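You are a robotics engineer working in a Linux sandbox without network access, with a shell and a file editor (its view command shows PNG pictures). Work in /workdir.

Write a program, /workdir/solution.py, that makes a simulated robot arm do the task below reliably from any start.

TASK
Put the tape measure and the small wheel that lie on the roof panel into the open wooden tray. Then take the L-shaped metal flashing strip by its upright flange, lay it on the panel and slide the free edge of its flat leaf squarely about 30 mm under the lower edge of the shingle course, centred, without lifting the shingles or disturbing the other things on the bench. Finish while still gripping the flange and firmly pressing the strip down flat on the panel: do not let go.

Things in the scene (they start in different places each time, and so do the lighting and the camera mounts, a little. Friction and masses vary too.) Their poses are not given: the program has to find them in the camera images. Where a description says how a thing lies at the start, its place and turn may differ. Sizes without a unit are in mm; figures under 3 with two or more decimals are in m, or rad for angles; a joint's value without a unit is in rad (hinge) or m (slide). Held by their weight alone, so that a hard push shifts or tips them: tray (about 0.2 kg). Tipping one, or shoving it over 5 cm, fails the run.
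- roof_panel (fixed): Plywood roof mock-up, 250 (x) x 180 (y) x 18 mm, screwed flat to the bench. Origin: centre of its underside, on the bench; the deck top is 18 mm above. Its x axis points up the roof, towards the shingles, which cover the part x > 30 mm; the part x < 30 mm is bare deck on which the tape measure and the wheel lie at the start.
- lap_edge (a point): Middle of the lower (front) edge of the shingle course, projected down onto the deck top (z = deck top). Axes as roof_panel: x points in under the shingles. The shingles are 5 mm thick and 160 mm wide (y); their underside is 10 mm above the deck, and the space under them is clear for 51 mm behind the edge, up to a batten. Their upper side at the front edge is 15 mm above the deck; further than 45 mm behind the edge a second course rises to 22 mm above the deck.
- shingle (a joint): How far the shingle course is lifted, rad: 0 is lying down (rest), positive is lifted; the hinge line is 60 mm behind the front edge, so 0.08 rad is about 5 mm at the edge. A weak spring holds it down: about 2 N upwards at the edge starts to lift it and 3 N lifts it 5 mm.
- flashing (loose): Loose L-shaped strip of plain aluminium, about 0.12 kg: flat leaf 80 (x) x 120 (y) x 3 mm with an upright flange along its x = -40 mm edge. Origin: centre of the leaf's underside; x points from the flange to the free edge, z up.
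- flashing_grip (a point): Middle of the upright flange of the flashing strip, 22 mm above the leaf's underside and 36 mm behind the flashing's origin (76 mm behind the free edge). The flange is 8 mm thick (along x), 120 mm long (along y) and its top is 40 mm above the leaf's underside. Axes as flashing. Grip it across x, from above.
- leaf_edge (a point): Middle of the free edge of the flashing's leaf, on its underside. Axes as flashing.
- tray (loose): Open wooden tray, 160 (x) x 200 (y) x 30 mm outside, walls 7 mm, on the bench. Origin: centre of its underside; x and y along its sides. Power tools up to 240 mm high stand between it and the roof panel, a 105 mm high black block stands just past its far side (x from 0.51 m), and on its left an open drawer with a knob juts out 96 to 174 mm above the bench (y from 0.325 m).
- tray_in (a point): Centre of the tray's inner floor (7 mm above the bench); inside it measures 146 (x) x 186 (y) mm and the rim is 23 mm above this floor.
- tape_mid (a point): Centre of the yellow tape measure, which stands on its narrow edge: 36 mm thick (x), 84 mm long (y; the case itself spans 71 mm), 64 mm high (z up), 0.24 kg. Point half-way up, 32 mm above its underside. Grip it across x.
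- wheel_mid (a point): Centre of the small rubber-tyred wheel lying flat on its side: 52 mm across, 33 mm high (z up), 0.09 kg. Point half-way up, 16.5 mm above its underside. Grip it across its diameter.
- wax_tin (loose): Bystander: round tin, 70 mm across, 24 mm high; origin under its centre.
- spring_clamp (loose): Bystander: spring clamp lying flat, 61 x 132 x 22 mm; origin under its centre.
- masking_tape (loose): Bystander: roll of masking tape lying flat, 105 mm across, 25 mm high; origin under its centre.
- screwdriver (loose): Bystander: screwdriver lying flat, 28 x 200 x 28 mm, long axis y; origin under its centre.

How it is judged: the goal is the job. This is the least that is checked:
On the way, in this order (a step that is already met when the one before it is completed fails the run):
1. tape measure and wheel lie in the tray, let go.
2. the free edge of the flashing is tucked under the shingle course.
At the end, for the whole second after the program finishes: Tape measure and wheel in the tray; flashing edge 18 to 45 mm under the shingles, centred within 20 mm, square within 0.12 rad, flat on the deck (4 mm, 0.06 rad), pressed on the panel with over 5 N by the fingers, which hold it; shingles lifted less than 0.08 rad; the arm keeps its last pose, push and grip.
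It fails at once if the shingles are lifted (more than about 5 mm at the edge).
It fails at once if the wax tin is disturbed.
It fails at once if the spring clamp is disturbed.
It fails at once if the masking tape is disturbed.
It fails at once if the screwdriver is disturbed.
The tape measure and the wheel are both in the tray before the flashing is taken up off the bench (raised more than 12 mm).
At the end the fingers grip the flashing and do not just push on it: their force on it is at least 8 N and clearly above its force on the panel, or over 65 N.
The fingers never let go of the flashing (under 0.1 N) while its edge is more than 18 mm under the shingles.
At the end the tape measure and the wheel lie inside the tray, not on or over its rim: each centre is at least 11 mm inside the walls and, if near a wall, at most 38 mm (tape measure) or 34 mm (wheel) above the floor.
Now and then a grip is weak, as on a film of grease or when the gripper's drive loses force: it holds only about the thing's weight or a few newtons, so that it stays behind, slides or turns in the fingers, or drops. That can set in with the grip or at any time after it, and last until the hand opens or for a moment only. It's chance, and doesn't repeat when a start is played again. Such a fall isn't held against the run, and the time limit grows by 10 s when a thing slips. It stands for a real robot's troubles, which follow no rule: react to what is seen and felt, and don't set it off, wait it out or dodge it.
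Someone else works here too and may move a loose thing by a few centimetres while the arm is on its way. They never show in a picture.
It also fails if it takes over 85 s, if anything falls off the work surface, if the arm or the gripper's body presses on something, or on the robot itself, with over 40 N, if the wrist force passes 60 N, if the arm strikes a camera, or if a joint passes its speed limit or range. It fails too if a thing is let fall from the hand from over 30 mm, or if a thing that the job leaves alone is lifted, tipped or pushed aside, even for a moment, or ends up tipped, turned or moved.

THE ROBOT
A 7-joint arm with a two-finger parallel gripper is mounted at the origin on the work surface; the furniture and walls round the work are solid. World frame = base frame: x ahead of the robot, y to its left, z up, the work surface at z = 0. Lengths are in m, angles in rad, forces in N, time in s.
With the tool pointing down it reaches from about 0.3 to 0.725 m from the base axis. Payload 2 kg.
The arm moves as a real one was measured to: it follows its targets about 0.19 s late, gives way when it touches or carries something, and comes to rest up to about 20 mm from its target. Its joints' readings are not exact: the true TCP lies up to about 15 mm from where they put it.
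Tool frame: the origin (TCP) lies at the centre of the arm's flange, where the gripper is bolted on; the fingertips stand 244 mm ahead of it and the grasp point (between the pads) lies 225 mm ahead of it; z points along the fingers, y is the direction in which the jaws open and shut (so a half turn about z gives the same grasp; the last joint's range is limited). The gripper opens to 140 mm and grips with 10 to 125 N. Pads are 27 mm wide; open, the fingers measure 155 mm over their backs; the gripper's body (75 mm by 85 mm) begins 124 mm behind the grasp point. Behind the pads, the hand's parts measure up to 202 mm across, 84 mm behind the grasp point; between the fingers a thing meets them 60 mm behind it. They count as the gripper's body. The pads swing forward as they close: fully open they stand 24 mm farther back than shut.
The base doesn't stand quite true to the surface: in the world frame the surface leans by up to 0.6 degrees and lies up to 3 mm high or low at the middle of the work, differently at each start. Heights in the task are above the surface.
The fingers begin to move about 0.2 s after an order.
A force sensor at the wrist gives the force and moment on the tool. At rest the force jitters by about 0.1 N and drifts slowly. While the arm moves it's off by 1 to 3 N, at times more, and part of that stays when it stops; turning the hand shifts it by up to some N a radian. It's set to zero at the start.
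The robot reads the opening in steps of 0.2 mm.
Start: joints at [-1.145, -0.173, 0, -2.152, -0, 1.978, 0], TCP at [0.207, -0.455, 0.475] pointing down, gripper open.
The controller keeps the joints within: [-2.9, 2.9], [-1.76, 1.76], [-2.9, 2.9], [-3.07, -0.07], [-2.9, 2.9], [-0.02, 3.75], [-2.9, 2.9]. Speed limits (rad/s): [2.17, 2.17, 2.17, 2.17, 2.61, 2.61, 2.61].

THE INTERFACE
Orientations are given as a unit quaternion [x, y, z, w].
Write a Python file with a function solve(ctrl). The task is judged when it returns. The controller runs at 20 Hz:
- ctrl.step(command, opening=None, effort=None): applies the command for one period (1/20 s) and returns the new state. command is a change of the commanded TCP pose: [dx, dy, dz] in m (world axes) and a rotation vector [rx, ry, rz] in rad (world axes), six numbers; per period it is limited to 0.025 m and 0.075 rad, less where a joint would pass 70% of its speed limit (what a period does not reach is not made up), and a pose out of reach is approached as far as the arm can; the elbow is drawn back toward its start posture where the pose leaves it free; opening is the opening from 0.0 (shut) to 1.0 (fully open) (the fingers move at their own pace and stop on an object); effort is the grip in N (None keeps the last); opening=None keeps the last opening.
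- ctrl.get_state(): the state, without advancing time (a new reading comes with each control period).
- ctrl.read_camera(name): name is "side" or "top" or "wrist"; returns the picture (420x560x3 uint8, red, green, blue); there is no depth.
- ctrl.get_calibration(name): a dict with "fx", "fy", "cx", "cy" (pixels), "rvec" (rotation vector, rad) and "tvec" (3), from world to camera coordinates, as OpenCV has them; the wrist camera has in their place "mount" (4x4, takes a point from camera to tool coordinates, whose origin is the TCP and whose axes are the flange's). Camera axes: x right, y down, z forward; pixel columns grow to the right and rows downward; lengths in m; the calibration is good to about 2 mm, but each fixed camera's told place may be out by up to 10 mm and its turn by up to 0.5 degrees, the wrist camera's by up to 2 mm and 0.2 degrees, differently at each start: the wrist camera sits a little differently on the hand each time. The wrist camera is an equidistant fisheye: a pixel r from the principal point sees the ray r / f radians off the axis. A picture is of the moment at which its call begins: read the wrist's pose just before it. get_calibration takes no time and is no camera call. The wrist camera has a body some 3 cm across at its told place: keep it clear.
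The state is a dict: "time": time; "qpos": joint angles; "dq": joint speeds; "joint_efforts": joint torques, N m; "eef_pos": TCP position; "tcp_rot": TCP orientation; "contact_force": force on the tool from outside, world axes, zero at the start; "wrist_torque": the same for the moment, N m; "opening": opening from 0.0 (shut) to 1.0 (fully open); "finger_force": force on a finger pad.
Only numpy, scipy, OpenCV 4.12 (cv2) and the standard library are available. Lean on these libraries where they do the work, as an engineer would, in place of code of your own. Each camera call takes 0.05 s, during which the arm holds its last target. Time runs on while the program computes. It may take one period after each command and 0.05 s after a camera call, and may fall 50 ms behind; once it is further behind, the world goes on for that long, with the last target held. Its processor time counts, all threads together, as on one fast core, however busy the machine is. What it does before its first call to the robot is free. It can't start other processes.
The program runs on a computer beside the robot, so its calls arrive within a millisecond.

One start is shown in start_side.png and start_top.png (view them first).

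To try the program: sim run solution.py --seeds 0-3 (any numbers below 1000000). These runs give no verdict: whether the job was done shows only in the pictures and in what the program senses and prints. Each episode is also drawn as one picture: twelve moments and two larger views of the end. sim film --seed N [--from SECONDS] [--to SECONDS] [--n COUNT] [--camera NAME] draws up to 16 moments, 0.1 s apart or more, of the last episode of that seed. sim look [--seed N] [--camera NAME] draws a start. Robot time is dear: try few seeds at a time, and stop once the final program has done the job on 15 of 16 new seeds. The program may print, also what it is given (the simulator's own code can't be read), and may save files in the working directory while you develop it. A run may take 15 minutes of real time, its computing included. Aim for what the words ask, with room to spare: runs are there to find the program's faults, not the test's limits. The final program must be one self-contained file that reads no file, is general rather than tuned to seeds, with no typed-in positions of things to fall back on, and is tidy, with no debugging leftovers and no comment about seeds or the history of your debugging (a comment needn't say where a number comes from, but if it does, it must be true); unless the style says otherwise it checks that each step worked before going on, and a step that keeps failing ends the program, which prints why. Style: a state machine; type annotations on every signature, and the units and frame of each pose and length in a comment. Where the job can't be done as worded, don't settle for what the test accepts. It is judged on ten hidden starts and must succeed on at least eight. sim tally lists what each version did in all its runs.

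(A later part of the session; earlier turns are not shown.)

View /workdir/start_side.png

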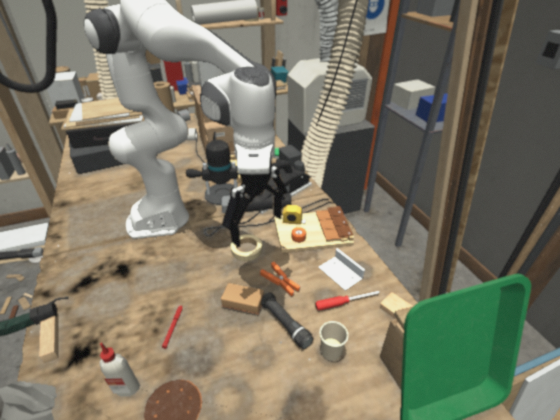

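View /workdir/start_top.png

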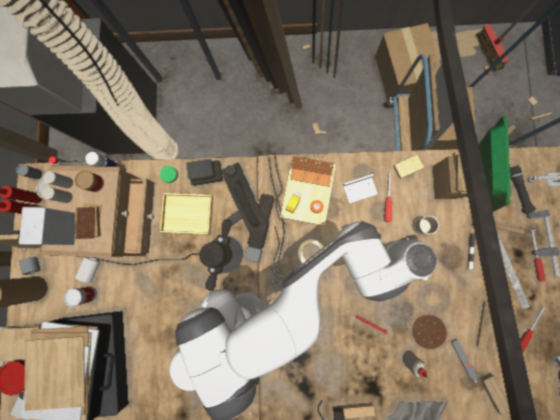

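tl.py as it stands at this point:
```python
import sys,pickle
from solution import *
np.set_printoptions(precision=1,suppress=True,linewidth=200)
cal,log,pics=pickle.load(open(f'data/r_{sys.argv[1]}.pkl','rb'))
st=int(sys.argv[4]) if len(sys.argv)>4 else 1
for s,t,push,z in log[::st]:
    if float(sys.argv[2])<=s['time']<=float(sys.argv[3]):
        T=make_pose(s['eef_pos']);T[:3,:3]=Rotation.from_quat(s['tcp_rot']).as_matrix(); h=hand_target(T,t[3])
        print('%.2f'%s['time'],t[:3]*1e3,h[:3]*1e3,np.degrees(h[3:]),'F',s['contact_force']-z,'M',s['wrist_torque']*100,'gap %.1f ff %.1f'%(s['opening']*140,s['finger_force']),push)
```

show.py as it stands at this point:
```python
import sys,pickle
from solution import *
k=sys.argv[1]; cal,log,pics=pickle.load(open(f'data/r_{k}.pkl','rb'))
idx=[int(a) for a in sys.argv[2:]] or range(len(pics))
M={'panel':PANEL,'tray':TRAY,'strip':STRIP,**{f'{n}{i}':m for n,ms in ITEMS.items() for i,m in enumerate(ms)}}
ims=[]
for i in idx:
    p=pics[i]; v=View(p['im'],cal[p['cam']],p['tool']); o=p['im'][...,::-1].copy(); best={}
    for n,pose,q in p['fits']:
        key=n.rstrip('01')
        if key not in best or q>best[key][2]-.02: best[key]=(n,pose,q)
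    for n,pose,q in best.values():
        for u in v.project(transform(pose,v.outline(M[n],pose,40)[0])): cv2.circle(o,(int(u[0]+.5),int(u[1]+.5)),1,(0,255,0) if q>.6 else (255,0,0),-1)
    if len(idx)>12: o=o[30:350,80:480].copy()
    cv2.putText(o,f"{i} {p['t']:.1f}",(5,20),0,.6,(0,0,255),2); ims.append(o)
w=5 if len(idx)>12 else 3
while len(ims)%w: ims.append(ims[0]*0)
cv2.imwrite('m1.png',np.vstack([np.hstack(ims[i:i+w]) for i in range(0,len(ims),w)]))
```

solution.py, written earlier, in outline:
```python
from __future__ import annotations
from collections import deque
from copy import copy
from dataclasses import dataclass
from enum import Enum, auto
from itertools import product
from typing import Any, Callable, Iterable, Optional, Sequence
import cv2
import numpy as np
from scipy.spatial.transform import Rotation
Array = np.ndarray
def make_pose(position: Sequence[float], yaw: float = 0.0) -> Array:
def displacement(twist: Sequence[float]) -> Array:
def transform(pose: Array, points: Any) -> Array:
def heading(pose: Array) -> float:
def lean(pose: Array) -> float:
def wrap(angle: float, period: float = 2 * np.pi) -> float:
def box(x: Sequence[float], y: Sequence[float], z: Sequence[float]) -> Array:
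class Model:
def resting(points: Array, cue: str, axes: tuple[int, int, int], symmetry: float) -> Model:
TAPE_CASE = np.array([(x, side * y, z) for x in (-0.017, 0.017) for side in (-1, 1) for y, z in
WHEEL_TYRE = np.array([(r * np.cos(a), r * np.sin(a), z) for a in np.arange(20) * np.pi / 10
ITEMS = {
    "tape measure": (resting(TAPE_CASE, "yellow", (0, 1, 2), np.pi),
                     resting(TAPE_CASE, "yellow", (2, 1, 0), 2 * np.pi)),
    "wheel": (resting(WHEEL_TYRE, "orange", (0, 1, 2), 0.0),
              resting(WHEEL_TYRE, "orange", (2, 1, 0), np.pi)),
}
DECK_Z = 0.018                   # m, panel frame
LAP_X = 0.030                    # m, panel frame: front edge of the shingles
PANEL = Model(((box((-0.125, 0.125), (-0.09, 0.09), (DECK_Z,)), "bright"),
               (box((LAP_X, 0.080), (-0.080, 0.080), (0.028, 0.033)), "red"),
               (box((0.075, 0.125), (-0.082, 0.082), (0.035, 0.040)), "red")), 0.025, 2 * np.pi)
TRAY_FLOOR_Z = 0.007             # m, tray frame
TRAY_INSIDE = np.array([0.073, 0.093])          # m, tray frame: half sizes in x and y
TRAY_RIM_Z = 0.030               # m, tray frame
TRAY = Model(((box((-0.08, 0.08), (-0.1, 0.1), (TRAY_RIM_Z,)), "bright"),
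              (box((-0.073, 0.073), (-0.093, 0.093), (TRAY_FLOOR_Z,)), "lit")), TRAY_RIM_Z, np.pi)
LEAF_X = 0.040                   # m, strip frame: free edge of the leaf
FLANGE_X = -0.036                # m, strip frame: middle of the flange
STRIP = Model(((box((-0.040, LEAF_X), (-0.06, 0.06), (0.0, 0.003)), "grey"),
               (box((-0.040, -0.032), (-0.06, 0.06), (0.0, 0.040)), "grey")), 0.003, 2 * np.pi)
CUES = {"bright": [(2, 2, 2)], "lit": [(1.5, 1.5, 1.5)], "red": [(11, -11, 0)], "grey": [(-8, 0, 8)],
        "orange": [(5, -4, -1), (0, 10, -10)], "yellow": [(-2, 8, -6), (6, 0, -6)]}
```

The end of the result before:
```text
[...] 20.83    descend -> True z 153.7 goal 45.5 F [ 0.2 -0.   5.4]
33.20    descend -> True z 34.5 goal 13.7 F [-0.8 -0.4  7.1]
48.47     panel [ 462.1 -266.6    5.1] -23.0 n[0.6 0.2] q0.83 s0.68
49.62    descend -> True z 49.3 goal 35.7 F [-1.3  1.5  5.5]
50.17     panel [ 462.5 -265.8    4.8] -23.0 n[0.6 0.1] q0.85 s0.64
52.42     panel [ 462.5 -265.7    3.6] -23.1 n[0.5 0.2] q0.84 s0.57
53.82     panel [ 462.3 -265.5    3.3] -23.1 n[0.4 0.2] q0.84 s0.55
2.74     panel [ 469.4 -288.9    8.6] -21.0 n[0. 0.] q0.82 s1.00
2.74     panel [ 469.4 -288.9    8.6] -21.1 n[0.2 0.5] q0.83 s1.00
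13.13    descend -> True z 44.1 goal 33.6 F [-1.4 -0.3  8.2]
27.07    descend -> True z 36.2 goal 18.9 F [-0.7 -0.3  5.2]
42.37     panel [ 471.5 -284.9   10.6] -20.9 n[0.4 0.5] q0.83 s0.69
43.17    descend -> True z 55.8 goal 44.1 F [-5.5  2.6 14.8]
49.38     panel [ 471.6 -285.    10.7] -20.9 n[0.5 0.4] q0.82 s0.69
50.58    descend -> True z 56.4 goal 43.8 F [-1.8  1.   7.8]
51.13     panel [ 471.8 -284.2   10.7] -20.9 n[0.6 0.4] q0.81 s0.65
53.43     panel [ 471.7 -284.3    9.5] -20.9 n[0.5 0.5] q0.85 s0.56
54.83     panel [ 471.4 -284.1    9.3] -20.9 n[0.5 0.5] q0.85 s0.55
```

```bash
cd /workdir; python3 tl.py 5 20.1 21.4; python3 tl.py 6 38 42.4 3;  python3 show.py 4 5 6 7 8 9 10; sim film --seed 5 --from 20.2 --to 21.8 --n 12 --camera wrist
```

View /workdir/m1.png

```text
20.13 [ 385.8 -278.6   80.5] [ 389.1 -277.7   79.4] [ 9.7  0.3 -1. ] F [ 0.4 -0.1  1.3] M [-15.4   1.8   3.4] gap 47.7 ff 60.3 None
20.23 [ 385.8 -278.6   82.1] [ 387.9 -278.2   85.8] [ 9.9  0.2 -1. ] F [-0.  -0.2  1. ] M [-17.9   6.6   6.3] gap 47.7 ff 60.3 None
20.28 [ 385.8 -278.6   86.5] [ 387.3 -278.4   87. ] [ 9.9  0.2 -1. ] F [-0.3 -0.5  0.8] M [-20.9   4.8   5.9] gap 47.7 ff 60.3 None
20.33 [ 385.8 -278.6   93.7] [ 386.7 -278.5   87.1] [ 9.9  0.2 -0.9] F [ 0.1 -0.6  0.3] M [-24.1   2.1   5.3] gap 47.7 ff 60.3 None
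20.38 [ 385.8 -278.6  102.9] [ 386.  -278.1   86.9] [10.   0.2 -0.8] F [ 0.  -0.4  0.3] M [-20.7   4.8   6.7] gap 47.7 ff 60.2 None
20.43 [ 385.8 -278.6  113.6] [ 385.2 -277.5   86.9] [10.   0.3 -0.5] F [-0.2 -0.3 -0.7] M [-20.5   5.4   6. ] gap 47.7 ff 60.2 None
20.48 [ 385.8 -278.6  125. ] [ 384.5 -276.8   87.8] [ 9.9  0.3 -0.2] F [ 0.1  0.5 -1.2] M [-17.    4.9   4.2] gap 47.7 ff 60.2 None
20.53 [ 385.8 -278.6  136.2] [ 384.2 -276.4   90.7] [9.9 0.4 0.1] F [-0.2 -0.2 -1.9] M [-19.    5.5   5.2] gap 47.7 ff 60.2 None
20.58 [ 385.8 -278.6  146.5] [ 384.7 -276.2   96.2] [9.8 0.5 0.3] F [-0.   0.3 -2.1] M [-17.4   4.4   5.6] gap 47.7 ff 60.2 None
20.63 [ 385.8 -278.6  155.1] [ 386.  -276.6  104.5] [9.8 0.6 0.4] F [-0.1  0.3 -2.3] M [-19.1   0.5   5.6] gap 47.7 ff 60.0 None
20.68 [ 385.8 -278.6  161.3] [ 387.8 -277.3  115.4] [9.7 0.5 0.4] F [-0.1 -0.5 -1.2] M [-16.4  -0.3   5.3] gap 49.0 ff 30.6 None
20.73 [ 385.8 -278.6  164.8] [ 389.7 -278.3  128.1] [9.6 0.5 0.2] F [ 0.5 -0.8 -0.8] M [-18.5  -6.    4.4] gap 50.2 ff 10.5 None
20.78 [ 389.7 -278.3  127.4] [ 391.3 -279.4  141.4] [ 9.6  0.3 -0.1] F [ 0.6 -0.5  1.2] M [-20.3  -9.    4.8] gap 47.2 ff 66.1 None
20.83 [ 389.7 -278.3  125.4] [ 392.1 -280.2  153.7] [ 9.5  0.2 -0.5] F [ 0.2 -0.   5.4] M [-13.9   8.4   5.3] gap 47.2 ff 66.2 None
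20.88 [ 392.1 -280.2  153.7] [ 393.5 -281.2  161.7] [ 9.4 -0.1 -1.1] F [ 0.9 -1.7  7.4] M [-38.4 -23.7   5.4] gap 47.2 ff 66.2 None
20.93 [ 392.1 -280.2  153.7] [ 392.9 -280.8  162.9] [ 9.3 -0.2 -1.3] F [ 0.3 -0.3  4.6] M [-29.7 -12.3   4. ] gap 47.2 ff 66.2 None
20.98 [ 392.1 -280.2  153.7] [ 391.3 -279.7  160.6] [ 9.2 -0.1 -1. ] F [-0.6  0.1  2. ] M [-13.1  21.1   6.9] gap 47.2 ff 66.2 None
21.03 [ 392.1 -280.2  153.7] [ 390.7 -278.8  158.3] [ 9.2  0.  -0.7] F [ 0.6 -0.6  2.8] M [-29.7  -8.7   3.6] gap 47.2 ff 66.2 None
21.08 [ 392.1 -280.2  153.7] [ 390.3 -277.9  156. ] [ 9.3  0.1 -0.4] F [ 0.4 -0.3  3.1] M [-22.8   0.4   5.8] gap 57.0 ff 0.0 None
21.13 [ 392.1 -280.2  153.7] [ 390.2 -276.9  154. ] [ 9.3  0.1 -0.2] F [ 0.5 -0.3  3.1] M [-17.4   0.9   5.1] gap 69.5 ff 0.0 None
21.18 [ 392.1 -280.2  153.7] [ 390.3 -276.3  152.6] [9.3 0.2 0. ] F [ 0.3 -0.   3.2] M [-15.1   1.9   5.6] gap 80.5 ff 0.0 None
21.23 [ 392.1 -280.2  153.7] [ 390.7 -276.2  152.1] [9.3 0.2 0.1] F [0.6 0.1 2.8] M [-13.3  -1.    4.4] gap 81.6 ff 0.0 None
21.28 [ 392.1 -280.2  153.7] [ 391.3 -276.6  152.2] [9.3 0.1 0.1] F [0.6 0.2 3.1] M [-14.3  -1.    5.5] gap 81.6 ff 0.0 None
21.33 [ 392.1 -280.2  153.7] [ 391.8 -277.6  152.9] [9.3 0.1 0. ] F [0.7 0.6 3.3] M [-14.2  -0.9   5. ] gap 81.6 ff 0.0 None
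21.38 [ 392.1 -280.2  155.3] [ 392.3 -278.8  153.9] [ 9.2 -0.  -0.1] F [0.7 0.3 3.6] M [-15.1  -0.5   4.9] gap 81.6 ff 0.0 None
38.02 [ 584.2 -481.6   64.4] [ 586.8 -482.6   60.9] [-92.1  -0.9  -0.3] F [ 0.3  0.3 -0.1] M [ 3.8 -7.9 -0.4] gap 5.0 ff 89.0 None
38.17 [ 584.2 -481.6   87.3] [ 584.9 -481.9   63.9] [-92.1  -0.7  -0. ] F [ 0.2  0.3 -1.9] M [ 2.9 -8.4 -0.4] gap 5.0 ff 89.0 None
38.32 [ 583.6 -480.9  103.5] [ 584.3 -482.    74.2] [-92.1  -0.5   0.2] F [ 0.6  0.3 -2.2] M [  1.6 -10.7  -0.7] gap 5.0 ff 89.0 None
38.47 [ 581.3 -478.   103.9] [ 585.6 -482.5   95.4] [-92.   -0.7   0. ] F [ 0.3 -0.3 -0.9] M [ -0.2 -14.   -0.4] gap 5.0 ff 89.0 None
38.62 [ 577.2 -473.   103.9] [ 586.1 -481.5  110.3] [-91.5  -1.   -0.2] F [ 0.1 -0.4  0.9] M [ 1.  -7.2 -0.6] gap 5.0 ff 89.0 None
38.77 [ 571.4 -465.8  103.9] [ 582.4 -476.8  109.5] [-88.3  -0.6   0.3] F [ 0.8 -0.3  0.4] M [ -2.9 -13.5   0.5] gap 5.0 ff 89.0 None
38.92 [ 564.  -456.7  103.9] [ 573.1 -468.5  100. ] [-83.    0.2   1.1] F [ 0.9  0.3 -1.3] M [ 0.1 -4.1  1.1] gap 5.0 ff 89.0 None
39.07 [ 555.2 -445.9  103.9] [ 567.6 -462.4   97.2] [-76.5   0.    0.7] F [-0.5  0.2 -1.8] M [ -8.3 -10.    1.1] gap 5.0 ff 89.1 None
39.22 [ 545.2 -433.5  103.9] [ 561.2 -452.   103.7] [-68.9  -0.2   0.3] F [-0.2 -0.3 -0.4] M [-5.9 -6.6  1.9] gap 5.0 ff 89.1 None
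39.37 [ 534.1 -419.8  103.9] [ 551.2 -437.1  109.6] [-60.   -0.2   0.3] F [-0.3  0.2  0.1] M [-2.  -4.3  2.4] gap 5.0 ff 89.1 None
39.52 [ 522.3 -405.2  103.9] [ 538.7 -422.   107.5] [-50.2  -0.1   0.4] F [-0.5  0.7  0.1] M [-0.2 -0.2  0.5] gap 5.0 ff 89.1 None
39.67 [ 509.9 -389.9  103.9] [ 525.6 -408.   101.5] [-39.7   0.    0.6] F [-0.9  0.5 -1.7] M [-3.1 -1.6 -0.8] gap 5.0 ff 89.1 None
39.82 [ 497.2 -374.2  103.9] [ 513.7 -393.6  100.1] [-28.6   0.1   0.6] F [-1.4  0.3 -0.7] M [-7.1  1.  -1.8] gap 5.0 ff 89.1 None
39.97 [ 484.4 -358.4  103.9] [ 502.4 -377.8  104.3] [-17.1   0.    0.5] F [-1.3  0.5 -1.3] M [-7.2  0.7 -3.6] gap 5.0 ff 89.1 None
40.12 [ 471.9 -343.   103.9] [ 489.4 -361.   107.4] [-5.5 -0.1  0.5] F [-0.9  0.1 -0. ] M [-5.9 -0.2 -3.2] gap 5.0 ff 89.1 None
40.27 [ 459.8 -328.1  103.9] [ 474.8 -345.3  105.7] [ 6.  -0.2  0.7] F [-2.2  0.1  0.4] M [-6.8  2.8 -4.4] gap 5.0 ff 89.1 None
40.42 [ 448.5 -314.2  103.9] [ 460.8 -331.5  102.4] [17.1 -0.3  1. ] F [-2.8 -0.7 -0.5] M [-9.4  2.9 -6. ] gap 5.0 ff 89.1 None
40.57 [ 438.2 -301.4  103.9] [ 448.9 -319.4  102.1] [27.7 -0.6  1.2] F [-2.1 -0.7 -0.8] M [-9.8 -1.5 -6.1] gap 5.0 ff 89.1 None
40.72 [ 429.  -290.1  103.9] [ 438.7 -307.1  104.2] [37.3 -0.7  1.2] F [-2.8 -1.1 -0.4] M [-12.   -2.   -7.6] gap 5.0 ff 89.1 None
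40.87 [ 421.2 -280.5  103.9] [ 428.7 -295.2  105.6] [45.9 -0.5  1. ] F [-2.2 -0.8 -0. ] M [-12.    0.1  -8. ] gap 5.0 ff 89.1 None
41.02 [ 415.  -272.8  103.9] [ 420.  -284.5  104.8] [53.3 -0.5  1.1] F [-2.  -0.9 -0.8] M [-13.8   0.9  -7.3] gap 7.5 ff 15.6 None
41.17 [ 410.4 -267.1  103.9] [ 414.5 -274.2  103.5] [59.5 -0.5  1.1] F [-2.3 -1.5 -1.2] M [-12.7  -2.1  -8.7] gap 4.6 ff 89.0 None
41.32 [ 407.6 -263.6  103.9] [ 410.9 -266.8  103.5] [64.2 -0.5  1.1] F [-2.5 -1.1 -0.9] M [-10.9  -5.2  -8.9] gap 4.6 ff 89.0 None
41.47 [ 406.5 -262.4   98.8] [ 407.3 -264.1  104.4] [67.2 -0.5  1. ] F [-2.7 -1.4 -0.5] M [-13.4  -2.7  -9.9] gap 4.6 ff 89.0 None
41.62 [ 406.5 -262.5   82.4] [ 405.1 -264.   102.6] [68.6 -0.6  0.8] F [-2.2 -1.8 -0.2] M [-19.9  -6.5  -9.6] gap 4.6 ff 89.0 None
41.77 [ 406.5 -262.6   79.9] [ 403.  -261.5   93.5] [69.  -0.7  0.5] F [-2.6 -1.  -0.1] M [-15.3  -0.9  -9.4] gap 4.6 ff 89.0 None
41.92 [ 406.5 -262.6   79.9] [ 402.1 -258.4   84.1] [69.2 -0.4  0.7] F [-2.8 -1.1 -1.3] M [-13.8  -0.4 -10.8] gap 4.6 ff 89.0 None
42.07 [ 406.5 -262.6   79.9] [ 402.9 -258.7   78.6] [69.2 -0.2  0.7] F [-2.4 -1.4 -1. ] M [-17.   -5.5  -9.9] gap 4.6 ff 89.1 None
42.22 [ 406.5 -262.6   79.9] [ 403.3 -260.2   77.9] [69.  -0.2  0.6] F [-3.1 -1.4 -0.9] M [-17.6   1.1 -11.1] gap 4.6 ff 89.1 None
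picture: /workdir/pics/part_0_5.png
```

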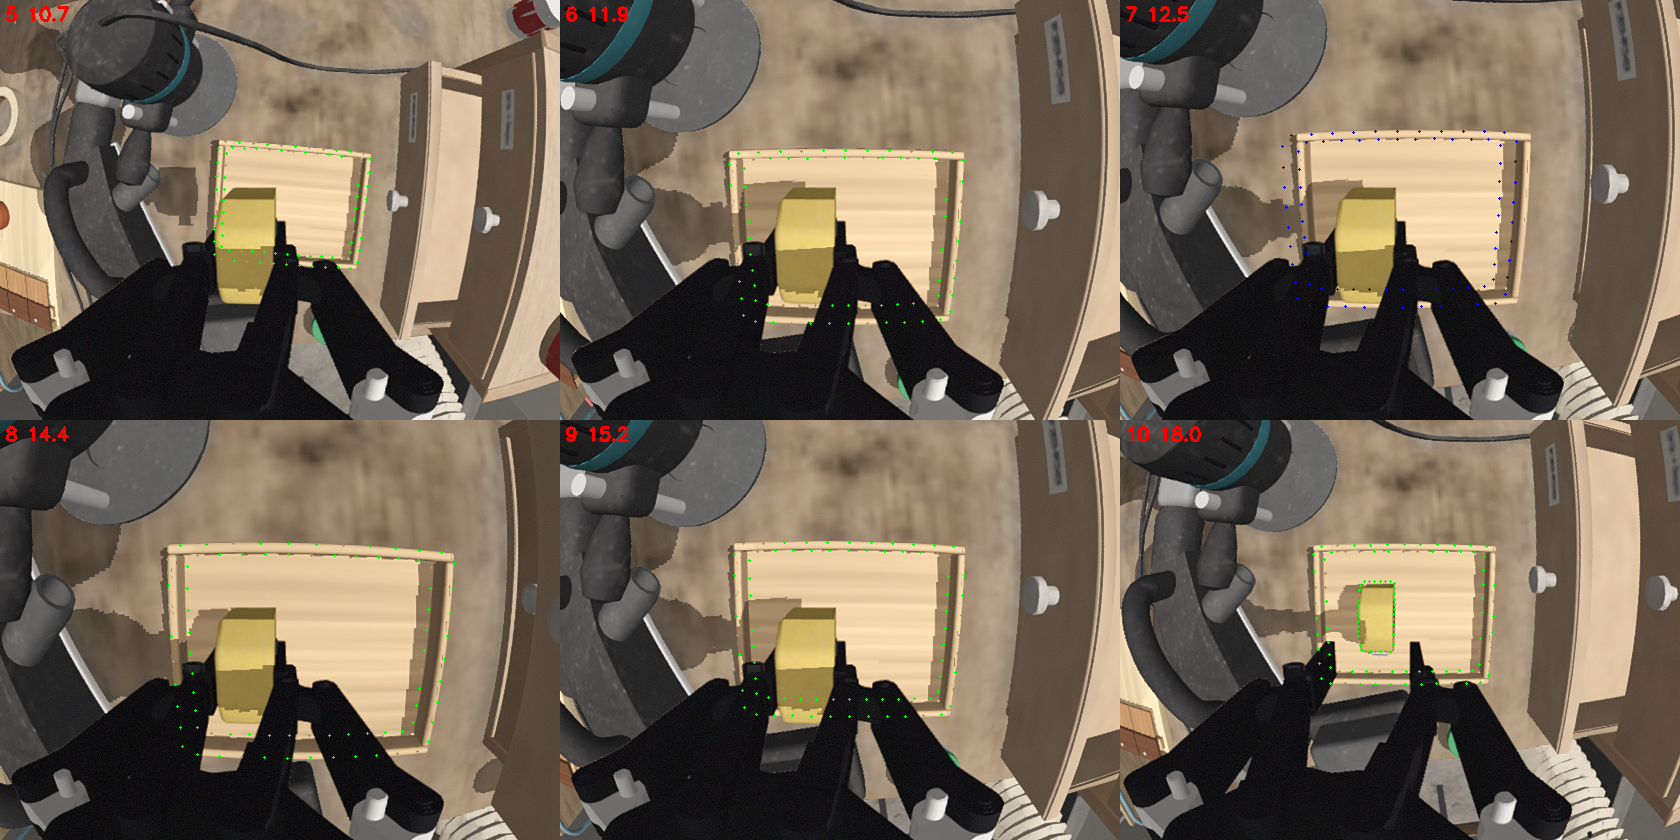

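```bash
cd /workdir; cat > tt.py <<'E'
import pickle,glob,solution as S
from solution import *
S.CUES['shade']=[(-2,-2,-2)]
o=(box((-0.08, 0.08), (-0.1, 0.1), (.03,)), "bright"); fl=(box((-0.073, 0.073), (-0.093, 0.093), (.007,)), "lit"); i=(box((-0.073, 0.073), (-0.093, 0.093), (.03,)), "shade")
Ms={'o':(o,),'of':(o,fl),'oi':(o,i),'oif':(o,i,fl)}
rng=np.random.default_rng(0); res={k:[] for k in Ms}
for f in sorted(glob.glob('data/r_*.pkl')):
    cal,log,pics=pickle.load(open(f,'rb'))
    for j,p in enumerate(pics):
        t=[x for x in p['fits'] if x[0]=='tray']
        if not t or (f.endswith('_1.pkl') and j>8): continue
        v=View(p['im'],cal['wrist'],p['tool']); pose=t[0][1]; c=pose[:3,3]+[*rng.uniform(-.03,.03,2),0]; row=[]
        for k,parts in Ms.items():
            m=Model(parts,.03,np.pi)
            fs=[v.refine(m,r.pose,ON_SUPPORT) for r in v.search(m,c,(.06,.06),heading(pose)+rng.uniform(-.1,.1)+np.linspace(-.36,.36,9))[:5]]
            b=max(fs,key=Fit.merit)
            riv=[v.refine(m,b.pose@make_pose([x,y,0]),ON_SUPPORT) for x,y in [(.012,0),(-.012,0),(0,.012),(0,-.012),(0,.02),(0,-.02)]]
            r=max([g.quality for g in riv if np.linalg.norm(g.pose[:2,3]-b.pose[:2,3])>.005]+[0])
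            d=np.linalg.norm(b.pose[:2,3]-pose[:2,3])*1e3
            row.append(f'{k} d{d:4.1f} q{b.quality:.2f} m{b.quality-r:+.2f}'); res[k].append(b.quality-r)
        print(f[5:-4],j,' | '.join(row))
for k in res: print(k,np.sort(res[k])[:6].round(2))
E
python3 tt.py
```

```text
r_0 8 o d 0.8 q0.75 m+0.12 | of d 0.4 q0.58 m+0.10 | oi d 0.9 q0.62 m+0.16 | oif d 0.3 q0.54 m+0.15
r_0 9 o d 0.3 q0.92 m+0.16 | of d 0.1 q0.66 m+0.14 | oi d 0.5 q0.70 m+0.16 | oif d 0.1 q0.59 m+0.20
r_0 10 o d 0.6 q0.95 m+0.22 | of d 0.1 q0.70 m+0.16 | oi d 0.6 q0.79 m+0.26 | oif d 0.3 q0.67 m+0.23
r_0 14 o d 0.2 q0.82 m+0.09 | of d 0.0 q0.66 m+0.11 | oi d 0.5 q0.66 m+0.19 | oif d 0.3 q0.61 m+0.12
r_0 15 o d 0.6 q0.81 m+0.13 | of d 0.0 q0.61 m+0.14 | oi d 0.4 q0.62 m+0.18 | oif d 0.7 q0.57 m+0.18
r_0 16 o d 0.6 q0.89 m+0.21 | of d 0.0 q0.71 m+0.17 | oi d 0.4 q0.73 m+0.23 | oif d 0.2 q0.67 m+0.20
r_1 5 o d 1.0 q0.76 m+0.18 | of d 0.1 q0.58 m+0.15 | oi d 0.6 q0.63 m+0.20 | oif d 0.4 q0.56 m+0.21
r_1 6 o d 2.0 q0.85 m+0.16 | of d 0.0 q0.68 m+0.11 | oi d 1.0 q0.76 m+0.19 | oif d 0.9 q0.70 m+0.23
r_1 7 o d 2.3 q0.80 m+0.13 | of d 0.0 q0.69 m+0.08 | oi d 1.3 q0.70 m+0.18 | oif d 1.2 q0.68 m+0.20
r_1 8 o d 1.7 q0.73 m+0.04 | of d 0.0 q0.65 m+0.11 | oi d 0.9 q0.68 m+0.11 | oif d 0.6 q0.63 m+0.18
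r_2 5 o d 0.6 q0.76 m+0.07 | of d 0.1 q0.69 m+0.18 | oi d 0.7 q0.65 m+0.14 | oif d 0.3 q0.63 m+0.23
r_2 6 o d 0.4 q0.83 m+0.12 | of d 0.0 q0.81 m+0.20 | oi d 0.6 q0.72 m+0.16 | oif d 0.4 q0.74 m+0.22
r_2 7 o d12.6 q0.72 m-0.17 | of d 0.0 q0.84 m+0.18 | oi d 0.7 q0.79 m+0.22 | oif d 0.3 q0.78 m+0.26
r_2 11 o d 9.6 q0.75 m-0.02 | of d 9.9 q0.64 m-0.13 | oi d 1.2 q0.71 m+0.10 | oif d 0.5 q0.74 m+0.15
r_2 12 o d11.4 q0.71 m-0.07 | of d 0.5 q0.69 m+0.15 | oi d 0.7 q0.86 m+0.24 | oif d 0.5 q0.79 m+0.23
r_2 13 o d11.2 q0.67 m-0.01 | of d 0.1 q0.57 m+0.09 | oi d 1.1 q0.77 m+0.18 | oif d 1.2 q0.70 m+0.18
r_2 14 o d11.8 q0.69 m-0.07 | of d 0.0 q0.66 m+0.08 | oi d 0.9 q0.83 m+0.22 | oif d 0.6 q0.76 m+0.19
r_2 15 o d10.1 q0.71 m-0.12 | of d 0.0 q0.85 m+0.24 | oi d 0.6 q0.87 m+0.26 | oif d 0.4 q0.86 m+0.30
r_3 5 o d 0.4 q0.74 m+0.15 | of d 0.0 q0.55 m+0.14 | oi d 0.2 q0.61 m+0.21 | oif d 0.3 q0.54 m+0.18
r_3 6 o d 0.1 q0.84 m+0.21 | of d 0.0 q0.62 m+0.12 | oi d 0.2 q0.64 m+0.18 | oif d 0.2 q0.56 m+0.11
r_3 7 o d 0.2 q0.87 m+0.23 | of d 0.1 q0.60 m+0.10 | oi d 0.2 q0.67 m+0.21 | oif d 0.1 q0.57 m+0.13
r_3 11 o d 0.4 q0.78 m+0.04 | of d 0.0 q0.65 m+0.15 | oi d 0.7 q0.66 m+0.13 | oif d 0.2 q0.61 m+0.15
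r_3 12 o d10.2 q0.74 m-0.15 | of d 0.0 q0.63 m+0.10 | oi d10.2 q0.52 m-0.22 | oif d 0.2 q0.63 m+0.16
r_3 13 o d14.4 q0.63 m-0.29 | of d 0.0 q0.73 m+0.18 | oi d 0.1 q0.81 m+0.27 | oif d 0.1 q0.72 m+0.25
r_4 5 o d 1.0 q0.84 m+0.07 | of d 0.7 q0.71 m+0.05 | oi d 1.0 q0.65 m+0.27 | oif d 0.8 q0.63 m+0.15
r_4 6 o d 0.9 q0.88 m+0.07 | of d 0.1 q0.63 m+0.11 | oi d 1.0 q0.69 m+0.10 | oif d 0.3 q0.67 m+0.15
r_4 7 o d13.5 q0.91 m+0.10 | of d13.7 q0.66 m+0.08 | oi d13.7 q0.68 m+0.12 | oif d13.9 q0.59 m+0.15
r_4 8 o d 0.3 q0.86 m+0.07 | of d 0.0 q0.64 m+0.02 | oi d 0.5 q0.64 m+0.12 | oif d 0.4 q0.57 m+0.11
r_4 9 o d 0.4 q0.84 m+0.01 | of d 0.0 q0.62 m+0.08 | oi d 0.6 q0.67 m+0.09 | oif d 0.4 q0.58 m+0.13
r_4 10 o d23.4 q0.68 m-0.25 | of d 0.0 q0.72 m+0.06 | oi d 0.6 q0.74 m+0.20 | oif d 0.4 q0.68 m+0.15
r_4 14 o d 0.3 q0.86 m+0.06 | of d 0.0 q0.79 m+0.14 | oi d 9.5 q0.61 m-0.12 | oif d 0.3 q0.73 m+0.14
r_4 15 o d19.8 q0.40 m-0.22 | of d 0.0 q0.60 m+0.08 | oi d 0.4 q0.69 m+0.14 | oif d 0.6 q0.62 m+0.13
r_4 16 o d 9.7 q0.74 m-0.14 | of d 0.0 q0.70 m+0.04 | oi d 0.3 q0.71 m+0.17 | oif d 0.1 q0.66 m+0.09
r_5 5 o d11.9 q0.57 m-0.12 | of d 0.2 q0.60 m+0.12 | oi d 6.9 q0.51 m-0.05 | oif d 1.4 q0.54 m+0.18
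r_5 6 o d 0.3 q0.77 m+0.03 | of d 0.1 q0.59 m+0.06 | oi d 1.4 q0.59 m+0.06 | oif d 0.3 q0.54 m+0.14
r_5 7 o d13.2 q0.57 m-0.12 | of d11.1 q0.52 m-0.14 | oi d 1.0 q0.69 m+0.17 | oif d 0.3 q0.62 m+0.21
r_5 15 o d23.6 q0.50 m-0.26 | of d26.2 q0.47 m-0.17 | oi d10.1 q0.72 m+0.14 | oif d10.8 q0.71 m+0.17
r_5 16 o d14.8 q0.54 m-0.14 | of d 0.1 q0.55 m+0.06 | oi d 0.4 q0.62 m+0.14 | oif d 0.6 q0.57 m+0.14
r_5 17 o d15.0 q0.42 m-0.24 | of d 0.0 q0.72 m+0.12 | oi d 9.8 q0.43 m-0.32 | oif d 0.2 q0.69 m+0.17
r_6 5 o d11.8 q0.63 m-0.20 | of d 0.1 q0.60 m+0.08 | oi d 0.3 q0.66 m+0.25 | oif d 0.1 q0.56 m+0.21
r_6 6 o d 0.3 q0.92 m+0.17 | of d 0.0 q0.76 m+0.17 | oi d 0.3 q0.77 m+0.18 | oif d 0.0 q0.71 m+0.23
r_6 7 o d 0.5 q0.96 m+0.21 | of d 0.0 q0.77 m+0.17 | oi d 0.4 q0.85 m+0.26 | oif d 0.1 q0.75 m+0.25
r_6 11 o d 9.8 q0.80 m-0.02 | of d 0.3 q0.79 m+0.11 | oi d 0.8 q0.74 m+0.13 | oif d 0.3 q0.76 m+0.16
r_6 12 o d 9.8 q0.63 m-0.30 | of d 0.1 q0.69 m+0.15 | oi d 0.2 q0.87 m+0.25 | oif d 0.1 q0.73 m+0.21
r_6 13 o d13.3 q0.69 m-0.28 | of d 0.0 q0.84 m+0.23 | oi d 0.1 q0.89 m+0.27 | oif d 0.1 q0.83 m+0.28
o [-0.3  -0.29 -0.28 -0.26 -0.25 -0.24]
of [-0.17 -0.14 -0.13  0.02  0.04  0.05]
oi [-0.32 -0.22 -0.12 -0.05  0.06  0.09]
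oif [0.09 0.11 0.11 0.12 0.13 0.13]
```

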